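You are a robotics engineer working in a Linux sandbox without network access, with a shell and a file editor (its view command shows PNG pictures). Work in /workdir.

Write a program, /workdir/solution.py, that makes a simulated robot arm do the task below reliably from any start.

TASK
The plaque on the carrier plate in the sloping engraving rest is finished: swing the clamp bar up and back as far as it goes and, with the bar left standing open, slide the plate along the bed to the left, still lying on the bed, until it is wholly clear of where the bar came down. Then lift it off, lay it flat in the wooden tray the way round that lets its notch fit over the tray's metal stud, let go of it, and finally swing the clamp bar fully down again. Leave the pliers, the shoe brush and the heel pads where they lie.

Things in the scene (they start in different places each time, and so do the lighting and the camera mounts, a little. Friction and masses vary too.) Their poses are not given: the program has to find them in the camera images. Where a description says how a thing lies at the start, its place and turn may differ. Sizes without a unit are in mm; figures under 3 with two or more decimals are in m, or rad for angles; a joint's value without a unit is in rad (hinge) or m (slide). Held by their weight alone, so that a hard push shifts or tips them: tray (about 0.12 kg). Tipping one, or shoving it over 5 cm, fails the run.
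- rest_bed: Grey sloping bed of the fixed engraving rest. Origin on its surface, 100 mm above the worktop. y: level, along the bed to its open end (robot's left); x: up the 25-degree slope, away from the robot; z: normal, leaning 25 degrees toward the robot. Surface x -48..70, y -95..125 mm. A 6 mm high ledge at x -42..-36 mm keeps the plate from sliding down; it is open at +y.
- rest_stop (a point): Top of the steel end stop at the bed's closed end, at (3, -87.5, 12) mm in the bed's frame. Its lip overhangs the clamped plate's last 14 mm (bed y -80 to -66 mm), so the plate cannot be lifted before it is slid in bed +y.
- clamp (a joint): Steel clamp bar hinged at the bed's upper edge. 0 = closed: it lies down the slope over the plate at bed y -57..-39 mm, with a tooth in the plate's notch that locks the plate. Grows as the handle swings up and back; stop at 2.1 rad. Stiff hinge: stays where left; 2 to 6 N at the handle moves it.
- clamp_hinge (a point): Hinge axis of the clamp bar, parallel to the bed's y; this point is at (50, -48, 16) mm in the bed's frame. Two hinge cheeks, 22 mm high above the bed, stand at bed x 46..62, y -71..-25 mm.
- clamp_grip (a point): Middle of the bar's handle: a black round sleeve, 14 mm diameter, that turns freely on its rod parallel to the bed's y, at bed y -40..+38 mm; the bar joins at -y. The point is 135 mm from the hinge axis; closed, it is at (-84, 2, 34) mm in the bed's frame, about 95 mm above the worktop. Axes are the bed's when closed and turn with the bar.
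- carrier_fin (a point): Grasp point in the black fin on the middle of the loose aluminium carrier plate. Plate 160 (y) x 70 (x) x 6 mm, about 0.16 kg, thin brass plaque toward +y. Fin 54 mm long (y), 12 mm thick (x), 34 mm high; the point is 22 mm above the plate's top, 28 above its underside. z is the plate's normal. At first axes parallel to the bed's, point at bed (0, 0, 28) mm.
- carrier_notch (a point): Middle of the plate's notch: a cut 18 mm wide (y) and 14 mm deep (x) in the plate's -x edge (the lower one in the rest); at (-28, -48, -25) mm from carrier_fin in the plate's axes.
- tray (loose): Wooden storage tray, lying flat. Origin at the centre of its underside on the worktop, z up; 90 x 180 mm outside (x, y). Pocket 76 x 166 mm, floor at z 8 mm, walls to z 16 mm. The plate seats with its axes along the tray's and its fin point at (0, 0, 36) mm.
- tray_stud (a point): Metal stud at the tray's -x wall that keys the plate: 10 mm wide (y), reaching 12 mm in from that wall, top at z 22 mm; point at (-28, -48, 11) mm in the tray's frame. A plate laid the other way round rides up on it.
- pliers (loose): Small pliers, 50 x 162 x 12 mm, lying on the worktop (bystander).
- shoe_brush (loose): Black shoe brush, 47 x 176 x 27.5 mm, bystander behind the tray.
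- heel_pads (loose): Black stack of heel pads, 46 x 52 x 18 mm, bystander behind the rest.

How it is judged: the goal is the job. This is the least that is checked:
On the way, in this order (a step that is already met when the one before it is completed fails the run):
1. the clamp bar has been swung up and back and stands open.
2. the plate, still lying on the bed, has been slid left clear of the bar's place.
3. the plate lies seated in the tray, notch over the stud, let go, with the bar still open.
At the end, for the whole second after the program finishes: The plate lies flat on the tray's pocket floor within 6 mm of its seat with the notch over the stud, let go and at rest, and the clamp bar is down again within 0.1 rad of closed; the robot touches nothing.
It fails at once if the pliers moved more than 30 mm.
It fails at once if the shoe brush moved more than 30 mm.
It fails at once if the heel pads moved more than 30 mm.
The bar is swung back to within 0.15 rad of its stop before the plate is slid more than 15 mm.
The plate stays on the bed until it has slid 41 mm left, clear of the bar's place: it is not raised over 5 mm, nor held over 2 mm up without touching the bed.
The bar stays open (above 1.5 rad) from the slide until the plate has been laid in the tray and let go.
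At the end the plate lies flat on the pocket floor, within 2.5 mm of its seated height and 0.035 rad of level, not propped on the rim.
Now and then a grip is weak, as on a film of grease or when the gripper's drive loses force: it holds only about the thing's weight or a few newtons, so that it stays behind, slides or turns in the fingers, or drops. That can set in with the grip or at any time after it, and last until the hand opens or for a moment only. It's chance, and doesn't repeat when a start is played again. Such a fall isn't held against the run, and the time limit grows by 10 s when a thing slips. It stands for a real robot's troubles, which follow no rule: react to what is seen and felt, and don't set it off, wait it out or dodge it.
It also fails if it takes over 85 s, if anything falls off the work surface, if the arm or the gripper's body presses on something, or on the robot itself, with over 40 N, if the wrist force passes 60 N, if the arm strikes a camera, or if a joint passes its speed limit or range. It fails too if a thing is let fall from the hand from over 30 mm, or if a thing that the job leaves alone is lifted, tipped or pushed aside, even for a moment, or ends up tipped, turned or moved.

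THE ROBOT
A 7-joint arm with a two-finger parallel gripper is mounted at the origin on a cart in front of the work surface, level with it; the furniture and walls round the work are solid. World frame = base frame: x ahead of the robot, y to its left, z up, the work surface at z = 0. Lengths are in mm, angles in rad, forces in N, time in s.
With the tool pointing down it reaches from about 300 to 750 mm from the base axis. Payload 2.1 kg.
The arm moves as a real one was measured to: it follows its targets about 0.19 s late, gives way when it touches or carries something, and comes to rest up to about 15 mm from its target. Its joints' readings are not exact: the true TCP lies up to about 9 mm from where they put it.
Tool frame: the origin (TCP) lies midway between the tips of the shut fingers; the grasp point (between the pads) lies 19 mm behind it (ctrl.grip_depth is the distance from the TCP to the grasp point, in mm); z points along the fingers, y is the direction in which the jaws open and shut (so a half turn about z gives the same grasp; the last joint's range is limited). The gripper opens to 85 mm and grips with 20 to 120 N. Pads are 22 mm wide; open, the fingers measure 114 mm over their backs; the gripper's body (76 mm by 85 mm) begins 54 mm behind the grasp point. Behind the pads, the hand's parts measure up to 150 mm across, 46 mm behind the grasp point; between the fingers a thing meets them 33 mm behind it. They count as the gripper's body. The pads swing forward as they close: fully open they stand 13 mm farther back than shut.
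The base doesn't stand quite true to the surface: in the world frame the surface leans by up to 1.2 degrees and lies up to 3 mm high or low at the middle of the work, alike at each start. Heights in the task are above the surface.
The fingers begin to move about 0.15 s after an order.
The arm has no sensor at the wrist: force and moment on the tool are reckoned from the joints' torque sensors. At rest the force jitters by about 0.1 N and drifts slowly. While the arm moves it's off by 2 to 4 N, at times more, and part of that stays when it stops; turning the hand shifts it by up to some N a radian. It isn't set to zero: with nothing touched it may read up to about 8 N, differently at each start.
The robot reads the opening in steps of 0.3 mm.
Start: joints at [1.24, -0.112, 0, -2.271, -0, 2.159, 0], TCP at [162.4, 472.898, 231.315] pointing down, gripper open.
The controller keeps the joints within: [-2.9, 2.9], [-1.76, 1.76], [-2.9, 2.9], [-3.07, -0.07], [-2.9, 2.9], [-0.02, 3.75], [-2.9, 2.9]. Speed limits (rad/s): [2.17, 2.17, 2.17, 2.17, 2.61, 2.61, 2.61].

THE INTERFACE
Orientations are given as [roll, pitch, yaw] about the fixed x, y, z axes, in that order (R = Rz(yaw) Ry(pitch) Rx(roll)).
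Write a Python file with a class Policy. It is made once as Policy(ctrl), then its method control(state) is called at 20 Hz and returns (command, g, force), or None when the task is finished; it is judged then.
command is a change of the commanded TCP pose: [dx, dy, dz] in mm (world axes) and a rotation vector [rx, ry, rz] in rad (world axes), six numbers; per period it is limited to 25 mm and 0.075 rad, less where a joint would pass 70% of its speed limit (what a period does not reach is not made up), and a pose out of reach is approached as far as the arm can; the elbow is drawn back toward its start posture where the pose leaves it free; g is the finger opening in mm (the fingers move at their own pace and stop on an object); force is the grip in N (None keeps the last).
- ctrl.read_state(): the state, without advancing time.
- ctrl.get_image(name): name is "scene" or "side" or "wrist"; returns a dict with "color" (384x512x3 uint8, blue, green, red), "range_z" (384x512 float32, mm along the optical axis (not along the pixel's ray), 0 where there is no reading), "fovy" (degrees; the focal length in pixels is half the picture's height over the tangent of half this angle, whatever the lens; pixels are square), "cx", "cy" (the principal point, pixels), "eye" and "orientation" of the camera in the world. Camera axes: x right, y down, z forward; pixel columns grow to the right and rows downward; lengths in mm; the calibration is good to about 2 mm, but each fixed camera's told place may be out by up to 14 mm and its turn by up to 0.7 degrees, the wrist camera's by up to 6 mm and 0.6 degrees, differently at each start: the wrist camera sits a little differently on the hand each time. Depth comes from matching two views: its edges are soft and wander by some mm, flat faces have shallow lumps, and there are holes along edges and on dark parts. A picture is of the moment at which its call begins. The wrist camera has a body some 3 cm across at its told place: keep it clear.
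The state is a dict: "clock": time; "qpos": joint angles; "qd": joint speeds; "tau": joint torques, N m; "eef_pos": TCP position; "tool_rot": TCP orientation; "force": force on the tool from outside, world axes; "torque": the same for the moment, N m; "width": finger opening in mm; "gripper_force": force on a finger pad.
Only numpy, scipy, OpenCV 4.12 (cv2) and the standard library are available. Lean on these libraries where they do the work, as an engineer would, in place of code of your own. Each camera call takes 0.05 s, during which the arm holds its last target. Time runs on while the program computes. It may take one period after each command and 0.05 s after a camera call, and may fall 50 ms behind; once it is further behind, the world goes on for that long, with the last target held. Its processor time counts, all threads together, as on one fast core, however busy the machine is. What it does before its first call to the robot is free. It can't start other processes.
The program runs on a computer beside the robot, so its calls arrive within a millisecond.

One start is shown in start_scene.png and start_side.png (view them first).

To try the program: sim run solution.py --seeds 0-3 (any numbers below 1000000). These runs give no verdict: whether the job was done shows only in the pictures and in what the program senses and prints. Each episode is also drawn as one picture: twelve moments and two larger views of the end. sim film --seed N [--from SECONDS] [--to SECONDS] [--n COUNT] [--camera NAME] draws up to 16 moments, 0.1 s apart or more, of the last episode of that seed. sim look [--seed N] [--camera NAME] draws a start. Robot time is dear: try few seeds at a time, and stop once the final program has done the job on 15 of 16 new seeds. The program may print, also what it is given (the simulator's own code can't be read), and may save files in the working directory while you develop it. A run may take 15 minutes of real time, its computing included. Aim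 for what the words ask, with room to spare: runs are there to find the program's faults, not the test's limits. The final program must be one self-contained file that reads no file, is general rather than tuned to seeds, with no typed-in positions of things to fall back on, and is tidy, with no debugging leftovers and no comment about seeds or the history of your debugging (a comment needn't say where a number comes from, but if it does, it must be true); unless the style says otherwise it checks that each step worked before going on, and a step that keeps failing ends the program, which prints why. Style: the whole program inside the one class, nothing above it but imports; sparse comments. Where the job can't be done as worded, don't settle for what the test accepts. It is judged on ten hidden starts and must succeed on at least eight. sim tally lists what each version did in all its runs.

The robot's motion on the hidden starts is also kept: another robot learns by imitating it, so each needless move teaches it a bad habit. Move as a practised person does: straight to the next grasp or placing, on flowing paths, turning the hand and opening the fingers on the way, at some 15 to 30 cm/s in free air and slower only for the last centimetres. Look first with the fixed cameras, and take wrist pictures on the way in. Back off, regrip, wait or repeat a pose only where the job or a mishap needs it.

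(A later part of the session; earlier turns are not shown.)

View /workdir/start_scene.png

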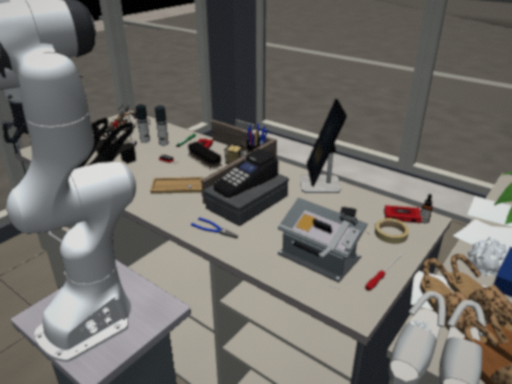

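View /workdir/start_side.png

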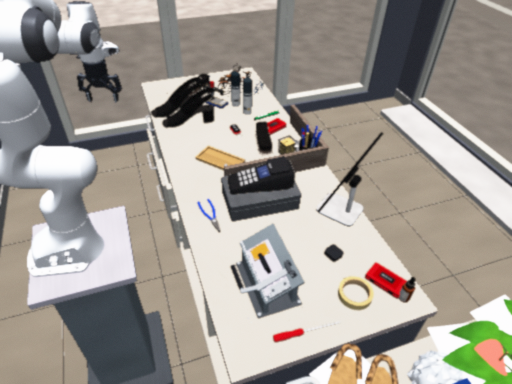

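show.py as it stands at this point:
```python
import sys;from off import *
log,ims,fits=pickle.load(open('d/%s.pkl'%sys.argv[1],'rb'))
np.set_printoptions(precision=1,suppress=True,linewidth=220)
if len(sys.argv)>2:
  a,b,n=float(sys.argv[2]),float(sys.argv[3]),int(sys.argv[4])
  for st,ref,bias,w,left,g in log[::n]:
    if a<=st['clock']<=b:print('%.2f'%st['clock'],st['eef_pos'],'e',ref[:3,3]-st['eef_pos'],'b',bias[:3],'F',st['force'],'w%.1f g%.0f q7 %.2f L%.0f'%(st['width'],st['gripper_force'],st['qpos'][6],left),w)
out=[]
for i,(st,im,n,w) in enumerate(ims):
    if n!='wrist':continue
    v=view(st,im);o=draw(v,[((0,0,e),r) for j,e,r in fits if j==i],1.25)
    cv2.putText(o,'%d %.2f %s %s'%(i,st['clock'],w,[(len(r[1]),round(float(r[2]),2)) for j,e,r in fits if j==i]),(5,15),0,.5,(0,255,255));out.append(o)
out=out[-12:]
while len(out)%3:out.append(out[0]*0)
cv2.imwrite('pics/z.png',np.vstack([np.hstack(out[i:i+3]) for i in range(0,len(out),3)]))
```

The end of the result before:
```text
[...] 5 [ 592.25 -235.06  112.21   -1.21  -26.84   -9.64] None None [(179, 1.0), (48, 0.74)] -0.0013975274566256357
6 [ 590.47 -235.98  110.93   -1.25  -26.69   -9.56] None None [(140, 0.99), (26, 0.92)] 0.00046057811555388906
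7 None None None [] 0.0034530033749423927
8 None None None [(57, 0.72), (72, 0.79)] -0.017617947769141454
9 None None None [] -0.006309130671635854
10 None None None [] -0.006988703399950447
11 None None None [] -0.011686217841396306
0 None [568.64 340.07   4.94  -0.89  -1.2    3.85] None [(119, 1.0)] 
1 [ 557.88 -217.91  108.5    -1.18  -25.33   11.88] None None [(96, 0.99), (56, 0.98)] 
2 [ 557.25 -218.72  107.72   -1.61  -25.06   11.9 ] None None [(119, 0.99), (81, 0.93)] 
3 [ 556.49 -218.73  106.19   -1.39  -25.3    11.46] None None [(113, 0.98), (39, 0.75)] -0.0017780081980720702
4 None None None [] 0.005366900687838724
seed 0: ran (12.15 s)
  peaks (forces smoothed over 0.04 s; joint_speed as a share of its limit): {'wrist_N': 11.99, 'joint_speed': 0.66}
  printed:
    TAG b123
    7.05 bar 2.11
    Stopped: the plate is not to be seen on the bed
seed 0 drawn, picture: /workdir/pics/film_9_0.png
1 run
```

```bash
cd /workdir; python3 show.py b123 0 13 2
```

View /workdir/pics/z.png

View /workdir/pics/film_9_0.png

```text
0.00 [162.  471.8 229.7] e [ 2.9 -2.6 -0. ] b [0. 0. 0.] F [ 1.9  1.3 -2. ] w85.4 g0 q7 0.00 L902 reach_rest/until
0.25 [162.  471.8 229.7] e [ 9.8 -8.7 -0.1] b [0. 0. 0.] F [ 1.8  1.1 -2. ] w85.4 g0 q7 0.00 L893 reach_rest/until
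0.35 [162.7 471.2 229.4] e [ 21.2 -18.9   0.2] b [0. 0. 0.] F [ 0.5  0.7 -1.5] w79.9 g0 q7 0.00 L877 reach_rest/until
0.45 [166.7 468.5 228. ] e [ 34.2 -31.2   1.4] b [ 0.1 -0.1  0.1] F [-0.5  1.1 -2.7] w66.3 g0 q7 -0.00 L854 reach_rest/until
0.55 [176.5 461.8 226. ] e [ 43.7 -41.9   3.3] b [ 0.1 -0.3  0.3] F [-0.7  2.5 -3. ] w51.6 g0 q7 -0.02 L828 reach_rest/until
0.65 [192.9 449.8 224.4] e [ 46.5 -47.5   4.8] b [ 0.1 -0.5  0.5] F [ 0.7  3.1 -1.5] w42.2 g0 q7 -0.06 L802 reach_rest/until
0.75 [213.8 433.2 224. ] e [ 44.3 -48.9   5.1] b [-0.  -0.7  0.8] F [ 1.2  3.5 -3.6] w41.9 g0 q7 -0.11 L776 reach_rest/until
0.85 [235.4 414.3 224.6] e [ 41.2 -48.3   4.3] b [-0.2 -0.9  1. ] F [ 2.6  1.8 -2. ] w41.9 g0 q7 -0.15 L750 reach_rest/until
0.95 [255.4 394.6 225.6] e [ 39.2 -47.3   3.2] b [-0.5 -1.   1.2] F [ 1.2  1.4 -2.5] w41.9 g0 q7 -0.20 L724 reach_rest/until
1.05 [273.7 375.  226.5] e [ 38.7 -46.7   2.2] b [-0.8 -1.   1.3] F [ 1.3  2.3 -3.6] w41.9 g0 q7 -0.25 L698 reach_rest/until
1.15 [291.  355.8 227. ] e [ 38.3 -47.2   1.5] b [-1.1 -0.9  1.4] F [ 1.4  1.6 -3.4] w41.9 g0 q7 -0.29 L672 reach_rest/until
1.25 [308.  336.7 227.2] e [ 38.2 -47.9   1.2] b [-1.3 -0.9  1.4] F [ 0.9  0.7 -1.7] w41.9 g0 q7 -0.34 L646 reach_rest/until
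1.35 [324.7 317.2 227.1] e [ 37.3 -49.1   1.1] b [-1.5 -0.8  1.5] F [ 0.4  1.  -2.8] w41.9 g0 q7 -0.38 L620 reach_rest/until
1.45 [341.2 297.3 227. ] e [ 36.2 -50.1   1.1] b [-1.6 -0.8  1.6] F [ 1.4  2.1 -3.1] w41.9 g0 q7 -0.43 L594 reach_rest/until
1.55 [357.2 276.8 226.8] e [ 34.9 -51.1   1.2] b [-1.8 -0.7  1.7] F [ 0.3  2.4 -3.4] w41.9 g0 q7 -0.48 L568 reach_rest/until
1.65 [372.5 255.9 226.6] e [ 33.  -52.4   1.2] b [-1.9 -0.6  1.7] F [ 3.5  3.5 -4.8] w41.9 g0 q7 -0.53 L542 reach_rest/until
1.75 [387.3 234.6 226.6] e [ 31.1 -53.6   1.1] b [-2.  -0.5  1.8] F [ 1.5  3.5 -5. ] w41.9 g0 q7 -0.58 L516 reach_rest/until
1.85 [401.1 212.6 226.4] e [ 29.1 -54.9   1.1] b [-2.1 -0.4  1.9] F [ 1.3  1.8 -3. ] w41.9 g0 q7 -0.63 L490 reach_rest/until
1.95 [414.  190.2 226.3] e [ 26.4 -56.3   1.1] b [-2.2 -0.3  1.9] F [ 1.6  4.2 -3.7] w41.9 g0 q7 -0.68 L464 reach_rest/until
2.05 [425.9 167.1 226.2] e [ 23.5 -57.6   1.1] b [-2.3 -0.2  2. ] F [ 1.7  2.4 -3.6] w41.9 g0 q7 -0.73 L438 reach_rest/until
2.15 [436.7 143.5 226. ] e [ 20.3 -58.9   1.1] b [-2.4 -0.1  2.1] F [ 0.4  3.8 -3.8] w41.9 g0 q7 -0.79 L412 reach_rest/until
2.25 [446.1 119.3 225.9] e [ 16.7 -60.    1.1] b [-2.4 -0.   2.1] F [-0.5  2.4 -2.3] w41.9 g0 q7 -0.84 L386 reach_rest/until
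2.35 [454.1  94.5 225.7] e [ 12.5 -60.9   1.2] b [-2.4  0.1  2.2] F [ 1.6  1.1 -5.3] w41.9 g0 q7 -0.90 L360 reach_rest/until
2.45 [460.4  69.2 225.5] e [  7.8 -61.6   1.2] b [-2.5  0.2  2.3] F [ 0.8  3.2 -2.6] w41.9 g0 q7 -0.96 L334 reach_rest/until
2.55 [464.9  43.6 225.3] e [  3.7 -61.9   1.3] b [-2.5  0.4  2.3] F [ 1.7  2.3 -2.6] w41.9 g0 q7 -1.02 L308 reach_rest/until
2.65 [467.5  17.6 225.1] e [  0.9 -61.9   1.4] b [-2.5  0.5  2.4] F [ 1.4  2.2 -3.7] w41.9 g0 q7 -1.08 L282 reach_rest/until
2.75 [468.2  -8.4 225. ] e [ -0.  -61.9   1.3] b [-2.4  0.6  2.5] F [ 0.3  1.8 -2.6] w41.9 g0 q7 -1.14 L256 reach_rest/until
2.85 [467.8 -34.3 225.1] e [  0.2 -62.    1.1] b [-2.4  0.8  2.6] F [ 0.4  1.  -3.2] w41.9 g0 q7 -1.21 L230 reach_rest/until
2.95 [466.9 -60.5 225.3] e [  1.3 -61.7  -1.2] b [-2.4  0.9  2.6] F [ 1.3  3.  -1.1] w41.9 g0 q7 -1.27 L204 reach_rest/until
3.05 [465.4 -86.7 225.1] e [  4.1 -60.7  -7.2] b [-2.3  1.1  2.7] F [ 3.8  2.6 -4.3] w41.9 g0 q7 -1.34 L178 reach_rest/until
3.20 [ 461.4 -123.6  223.3] e [ 19.7 -59.6 -10.5] b [-1.8  1.2  2.7] F [-0.1  1.2 -2.6] w41.9 g0 q7 -1.44 L139 reach_rest/arrive/until
3.30 [ 459.8 -143.3  221.1] e [ 27.  -55.8 -26.2] b [-1.4  1.1  2.7] F [-1.7  3.5 -4. ] w41.9 g0 q7 -1.50 L113 reach_rest/arrive/until
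3.40 [ 464.3 -163.2  218.4] e [ 28.2 -45.4 -46.1] b [-0.8  1.   2.6] F [-1.9  2.5 -1. ] w41.9 g0 q7 -1.58 L87 reach_rest/arrive/until
3.50 [ 471.3 -180.7  208.8] e [ 26.9 -32.5 -61. ] b [-0.2  0.4  2.5] F [-1.   2.8 -0.5] w41.9 g0 q7 -1.67 L61 reach_rest/arrive/until
3.60 [ 478.3 -192.   190.9] e [ 24.9 -22.6 -64.4] b [ 0.4 -0.2  2.1] F [-0.4 -0.3 -3. ] w41.9 g0 q7 -1.77 L39 reach_rest/arrive/until
3.70 [ 485.2 -197.8  167.7] e [ 21.5 -17.4 -56.5] b [ 1.  -1.1  1.7] F [ 0.3  1.9 -2.8] w41.9 g0 q7 -1.86 L23 reach_rest/arrive/until
3.80 [ 491.4 -201.7  144. ] e [ 17.3 -14.  -41.7] b [ 2.  -2.3  0.9] F [-0.1  0.5 -2.1] w41.9 g0 q7 -1.95 L14 reach_rest/arrive/until
3.90 [ 496.9 -204.1  123.2] e [ 13.1 -11.8 -26.3] b [ 3.4 -4.2 -0.1] F [ 0.5  2.1 -3.2] w41.9 g0 q7 -2.00 L9 reach_rest/arrive/until
4.00 [ 501.  -206.6  107.3] e [ 10.   -9.5 -15.1] b [ 5.1 -6.3 -0.6] F [-0.6  3.8 -2.5] w41.9 g0 q7 -2.03 L4 reach_rest/arrive/until
4.10 [ 504.2 -209.8   96.9] e [ 7.4 -6.5 -7.4] b [ 6.5 -8.1 -0.1] F [ 0.3  2.8 -3.5] w41.9 g0 q7 -2.04 L1 reach_rest/arrive/until
4.20 [ 506.9 -213.3   90.9] e [ 5.  -3.  -2.4] b [ 7.6 -9.1  0.8] F [ 0.3  3.5 -3. ] w41.9 g0 q7 -2.05 L0 reach_rest/arrive/until
4.30 [ 509.2 -216.5   88. ] e [2.7 0.3 0.5] b [ 8.1 -9.3  1.3] F [ 1.9  2.2 -4.6] w41.9 g0 q7 -2.06 L0 swing_bar/grip/until
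4.40 [ 510.9 -219.    87.3] e [1.  2.7 1.2] b [ 8.1 -9.3  1.3] F [-0.5  1.6 -5.4] w41.9 g0 q7 -2.06 L0 swing_bar/grip/until
4.50 [ 512.2 -220.1   87.6] e [-0.3  3.8  0.9] b [ 8.1 -9.3  1.3] F [ 0.3  1.5 -3.6] w36.2 g0 q7 -2.06 L0 swing_bar/grip/until
4.60 [ 513.  -220.3   87.5] e [-1.2  4.1  1. ] b [ 8.1 -9.3  1.3] F [ 0.   1.5 -3.2] w21.2 g0 q7 -2.06 L0 swing_bar/grip/until
4.70 [ 512.8 -220.    86.9] e [-1.   3.7  1.6] b [ 8.1 -9.3  1.3] F [-7.3  2.9  3.4] w12.1 g62 q7 -2.06 L0 swing_bar/grip/pause/until
4.80 [ 512.8 -220.1   86.9] e [-0.5  0.1  1.5] b [ 8.1 -9.3  1.3] F [-6.   3.7  3. ] w12.1 g62 q7 -2.06 L316 swing_bar/until
4.90 [ 512.7 -220.    86.9] e [-2.1  0.5  7.1] b [ 8.1 -9.3  1.3] F [-6.5  4.3  2.9] w12.1 g62 q7 -2.06 L310 swing_bar/until
5.00 [ 512.8 -220.2   87.1] e [-5.   1.3 19.5] b [ 8.1 -9.3  1.3] F [-6.3  5.9  0.1] w12.1 g62 q7 -2.06 L297 swing_bar/until
5.10 [ 512.6 -220.3   87.5] e [-6.7  2.  35.8] b [ 8.1 -9.3  1.3] F [-3.   5.3 -6.4] w12.1 g61 q7 -2.06 L280 swing_bar/until
5.20 [ 512.  -220.3   89.4] e [-6.   2.3 51. ] b [ 8.1 -9.3  1.3] F [-3.   3.6 -8.3] w12.1 g61 q7 -2.03 L263 swing_bar/until
5.30 [ 510.1 -219.9   95.9] e [-1.9  1.8 61.3] b [ 8.1 -9.3  1.3] F [ -2.5   5.1 -10.5] w12.1 g61 q7 -1.99 L246 swing_bar/until
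5.40 [ 507.5 -219.4  108. ] e [ 5.   0.7 65.7] b [ 8.1 -9.3  1.3] F [-4.3  4.5 -9.7] w12.1 g61 q7 -1.95 L229 swing_bar/until
5.50 [ 505.8 -218.9  124.4] e [12.9 -0.7 65. ] b [ 8.1 -9.3  1.3] F [-5.6  4.5 -9.2] w12.1 g61 q7 -1.93 L212 swing_bar/until
5.60 [ 506.3 -218.9  143. ] e [20.6 -2.  61.2] b [ 8.1 -9.3  1.3] F [-8.1  6.  -6.3] w12.1 g61 q7 -1.91 L195 swing_bar/until
5.70 [ 509.5 -219.4  162.3] e [27.3 -3.2 55.6] b [ 8.1 -9.3  1.3] F [-7.4  3.4 -7.1] w12.1 g61 q7 -1.89 L178 swing_bar/until
5.80 [ 515.5 -220.5  181.1] e [32.8 -4.  49.1] b [ 8.1 -9.3  1.3] F [-9.5  5.6 -4.9] w12.1 g62 q7 -1.88 L161 swing_bar/until
5.90 [ 524.3 -222.2  199. ] e [37.1 -4.6 41.9] b [ 8.1 -9.3  1.3] F [-9.2  2.5 -2.4] w12.1 g62 q7 -1.87 L144 swing_bar/until
6.00 [ 536.  -224.4  216.5] e [39.5 -4.8 33.5] b [ 8.1 -9.3  1.3] F [-2.4  4.5 -7. ] w12.1 g61 q7 -1.87 L127 swing_bar/until
6.10 [ 550.6 -227.3  231.7] e [40.1 -4.7 25.4] b [ 8.1 -9.3  1.3] F [-2.4  3.9 -7.5] w12.1 g61 q7 -1.86 L110 swing_bar/until
6.20 [ 564.4 -230.1  242.5] e [42.2 -4.7 19.7] b [ 8.1 -9.3  1.3] F [-1.3  2.  -4.9] w12.1 g61 q7 -1.85 L93 swing_bar/until
6.30 [ 578.4 -232.9  250.9] e [44.7 -4.9 14.4] b [ 8.1 -9.3  1.3] F [-3.4  4.3 -4.6] w12.1 g61 q7 -1.85 L76 swing_bar/until
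6.40 [ 593.1 -236.   257.4] e [46.5 -4.9  8.8] b [ 8.1 -9.3  1.3] F [-2.8  2.6 -3.6] w12.1 g61 q7 -1.84 L59 swing_bar/until
6.50 [ 608.8 -239.1  262.1] e [43.9 -4.2  3.4] b [ 8.1 -9.3  1.3] F [-4.3  2.2 -2.9] w12.1 g61 q7 -1.83 L46 swing_bar/until
6.60 [ 625.  -242.4  264.8] e [34.3 -2.1 -0.1] b [ 8.1 -9.3  1.3] F [-2.9  2.3 -2.2] w12.1 g62 q7 -1.83 L39 swing_bar/until
6.70 [ 640.2 -245.5  265.4] e [23.   0.2 -1.4] b [ 8.1 -9.3  1.3] F [-1.2  4.7 -2.6] w12.1 g62 q7 -1.83 L35 swing_bar/until
6.80 [ 652.1 -247.9  264.6] e [15.   1.9 -1.4] b [ 8.1 -9.3  1.3] F [-4.1  3.7 -2.2] w12.1 g62 q7 -1.83 L31 swing_bar/until
6.90 [ 659.9 -249.5  263.5] e [10.9  2.8 -1.2] b [ 8.1 -9.3  1.3] F [-2.4  4.   0.2] w12.1 g62 q7 -1.82 L27 swing_bar/until
7.00 [ 665.  -250.5  262.5] e [ 9.6  3.1 -1.3] b [ 8.1 -9.3  1.3] F [-3.5  3.5 -2.4] w12.1 g62 q7 -1.82 L23 swing_bar/until
7.15 [ 665.8 -250.6  262.2] e [ 0.2 -0.  -0.1] b [ 8.1 -9.3  1.3] F [-9.8  5.3  2.9] w12.1 g62 q7 -1.82 L23 move_plate/let_go/until
7.25 [ 665.7 -250.7  262.3] e [ 0.4  0.1 -0.2] b [ 8.1 -9.3  1.3] F [-6.6  6.4  0.2] w12.1 g62 q7 -1.82 L23 move_plate/let_go/until
7.35 [ 667.  -251.6  262.2] e [-1.7  1.   3.3] b [ 8.1 -9.3  1.3] F [-0.2  1.6 -3.3] w25.4 g0 q7 -1.82 L286 move_plate/arrive/until
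7.45 [ 667.5 -252.5  261.4] e [-4.2  2.4 13.5] b [ 8.1 -9.3  1.3] F [ 0.4  1.  -4.3] w40.3 g0 q7 -1.82 L276 move_plate/arrive/until
7.55 [ 667.9 -253.3  262.2] e [-8.3  4.3 28.3] b [ 7.9 -9.1  1.4] F [ 1.   2.6 -4.2] w41.9 g0 q7 -1.82 L260 move_plate/arrive/until
7.65 [ 670.3 -254.8  266.6] e [-18.4   7.8  35.4] b [ 7.4 -8.6  1.6] F [ 2.   2.3 -4.8] w41.9 g0 q7 -1.82 L246 move_plate/arrive/until
7.75 [ 671.2 -255.6  275.5] e [-31.5  11.4  28.2] b [ 6.3 -7.9  2.3] F [ 2.3  2.3 -5.1] w41.9 g0 q7 -1.82 L233 move_plate/arrive/until
7.85 [ 668.3 -255.   287.6] e [-45.2  14.6   8.9] b [ 4.8 -7.1  3.5] F [ 2.4  1.8 -2.6] w41.9 g0 q7 -1.82 L214 move_plate/arrive/until
7.95 [ 661.9 -253.9  297.8] e [-60.2  18.4 -12.5] b [ 3.7 -6.4  4.1] F [ 1.5  1.4 -1.9] w41.9 g0 q7 -1.82 L189 move_plate/arrive/until
8.05 [ 647.9 -251.1  299.1] e [-68.2  20.6 -26.4] b [ 2.8 -6.   4.3] F [ 3.3  3.  -1.2] w41.9 g0 q7 -1.82 L163 move_plate/arrive/until
8.15 [ 631.5 -248.9  292.8] e [-68.7  22.2 -35.8] b [ 1.9 -5.5  4.3] F [ 1.9  1.3 -1.5] w41.9 g0 q7 -1.82 L140 move_plate/arrive/until
8.25 [ 612.  -246.7  280.4] e [-58.4  22.2 -42.9] b [ 0.8 -4.8  4.2] F [ 0.1  0.3 -1.3] w41.9 g0 q7 -1.83 L118 move_plate/arrive/until
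8.35 [ 591.  -243.1  264. ] e [-38.5  19.  -49. ] b [-0.5 -3.8  4.2] F [ 0.8  0.4 -2.8] w41.9 g0 q7 -1.85 L96 move_plate/arrive/until
8.45 [ 573.1 -236.9  244.5] e [-14.2  11.4 -53.6] b [-1.6 -3.1  4.4] F [ 0.3  2.8 -1.6] w41.9 g0 q7 -1.88 L70 move_plate/arrive/until
8.55 [ 561.5 -230.5  223. ] e [  7.8   2.7 -54.2] b [-2.2 -2.7  4.6] F [-0.7  3.4 -2.3] w41.9 g0 q7 -1.93 L46 move_plate/arrive/until
8.65 [ 555.8 -225.9  201.3] e [ 21.6  -3.6 -48.9] b [-2.3 -2.6  4.7] F [-1.5  2.1 -1.7] w41.9 g0 q7 -2.00 L28 move_plate/arrive/until
8.75 [ 556.9 -223.9  181.4] e [ 25.8  -6.7 -39.6] b [-1.9 -2.7  4.6] F [ 0.9  3.  -3.8] w41.9 g0 q7 -2.06 L16 move_plate/arrive/until
8.85 [ 562.  -223.2  163.6] e [ 23.4  -8.  -27.4] b [-0.4 -3.4  4.1] F [-0.2  2.7 -2.4] w41.9 g0 q7 -2.10 L9 move_plate/arrive/until
8.95 [ 567.9 -223.4  148.9] e [ 19.9  -8.3 -17.7] b [ 2.2 -4.7  3.5] F [-1.6  0.5 -3.1] w41.9 g0 q7 -2.13 L4 move_plate/arrive/until
9.05 [ 573.8 -225.   139.1] e [ 15.4  -7.  -10.6] b [ 4.9 -6.3  3.3] F [-1.5  0.9 -4.4] w41.9 g0 q7 -2.14 L1 move_plate/arrive/until
9.15 [ 579.3 -227.5  133.2] e [10.3 -4.6 -5.4] b [ 7.2 -7.5  3.4] F [ 0.2  2.7 -3. ] w41.9 g0 q7 -2.15 L0 move_plate/arrive/until
9.25 [ 584.1 -230.1  129.9] e [ 5.5 -2.  -2.1] b [ 8.7 -8.2  3.3] F [-0.1  1.6 -1.9] w41.9 g0 q7 -2.16 L0 move_plate/arrive/until
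9.35 [ 587.7 -232.4  128.5] e [ 1.8  0.3 -0.6] b [ 9.2 -8.3  3.3] F [ 1.9  2.5 -2.6] w41.9 g0 q7 -2.16 L0 move_plate/grip/until
9.45 [ 590.3 -233.8  128.3] e [-0.7  1.8 -0.4] b [ 9.2 -8.3  3.3] F [-0.2  2.  -3.4] w41.9 g0 q7 -2.16 L0 move_plate/grip/until
9.55 [ 591.6 -234.4  128.5] e [-2.   2.3 -0.6] b [ 9.2 -8.3  3.3] F [ 0.6  1.4 -4. ] w36.2 g0 q7 -2.16 L0 move_plate/grip/until
9.65 [ 592.  -234.3  128.7] e [-2.5  2.3 -0.9] b [ 9.2 -8.3  3.3] F [ 0.   0.8 -3.5] w21.2 g0 q7 -2.16 L0 move_plate/grip/until
9.75 [ 592.3 -234.4  129.3] e [-2.8  2.4 -1.5] b [ 9.2 -8.3  3.3] F [ 0.3 -0.1 -3.3] w10.7 g60 q7 -2.16 L0 move_plate/grip/pause/until
9.85 [ 592.5 -234.5  129.4] e [ 0.7 -0.1 -1.4] b [ 9.2 -8.3  3.3] F [-0.7  0.6 -1.8] w10.7 g60 q7 -2.16 L59 move_plate/slide/slide/until
9.95 [ 592.5 -234.5  129.4] e [ 3.   1.9 -5.1] b [ 9.2 -8.3  3.3] F [-1.8  0.5 -0.5] w10.7 g60 q7 -2.16 L54 move_plate/slide/slide/until
10.05 [ 592.8 -234.6  129.1] e [ 4.6 11.9 -5.3] b [ 9.2 -8.3  3.3] F [-1.7  1.  -2. ] w11.8 g10 q7 -2.16 L43 move_plate/slide/slide/until
10.15 [ 593.6 -234.1  127.5] e [ 5.8 22.1 -3.9] b [ 9.2 -8.3  3.3] F [ 0.2  1.  -1.2] w11.8 g9 q7 -2.16 L32 move_plate/slide/slide/until
10.25 [ 595.5 -231.4  126.7] e [ 5.9 30.2 -3.2] b [ 9.3 -8.1  3.3] F [-4.9 -0.3  3.6] w10.7 g64 q7 -2.16 L21 move_plate/slide/slide/until
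10.35 [ 599.1 -225.9  128. ] e [ 4.3 35.6 -4.7] b [ 9.5 -7.   3.2] F [-5.3 -1.2  3.9] w10.7 g64 q7 -2.13 L10 move_plate/slide/slide/until
10.45 [ 604.5 -216.1  129.6] e [ 0.3 33.6 -6.4] b [ 9.7 -5.6  3.2] F [-5.3  1.7  4.2] w10.7 g64 q7 -2.09 L3 move_plate/slide/slide/until
10.55 [ 607.3 -204.9  129.7] e [-2.  24.9 -6.5] b [10.  -3.9  3.2] F [-7.   0.5  4.8] w10.7 g64 q7 -2.05 L0 move_plate/slide/slide/until
10.65 [ 609.6 -194.2  129.7] e [-4.3 14.1 -6.5] b [10.4 -1.7  3.2] F [-5.3 -0.3  5.7] w10.7 g64 q7 -2.01 L0 move_plate/slide/slide/until
10.75 [ 611.3 -186.   129.7] e [-6.   6.  -6.5] b [10.7 -0.3  3.1] F [-6.6  1.1  5.6] w10.7 g64 q7 -1.98 L0 move_plate/slide/slide/until
```

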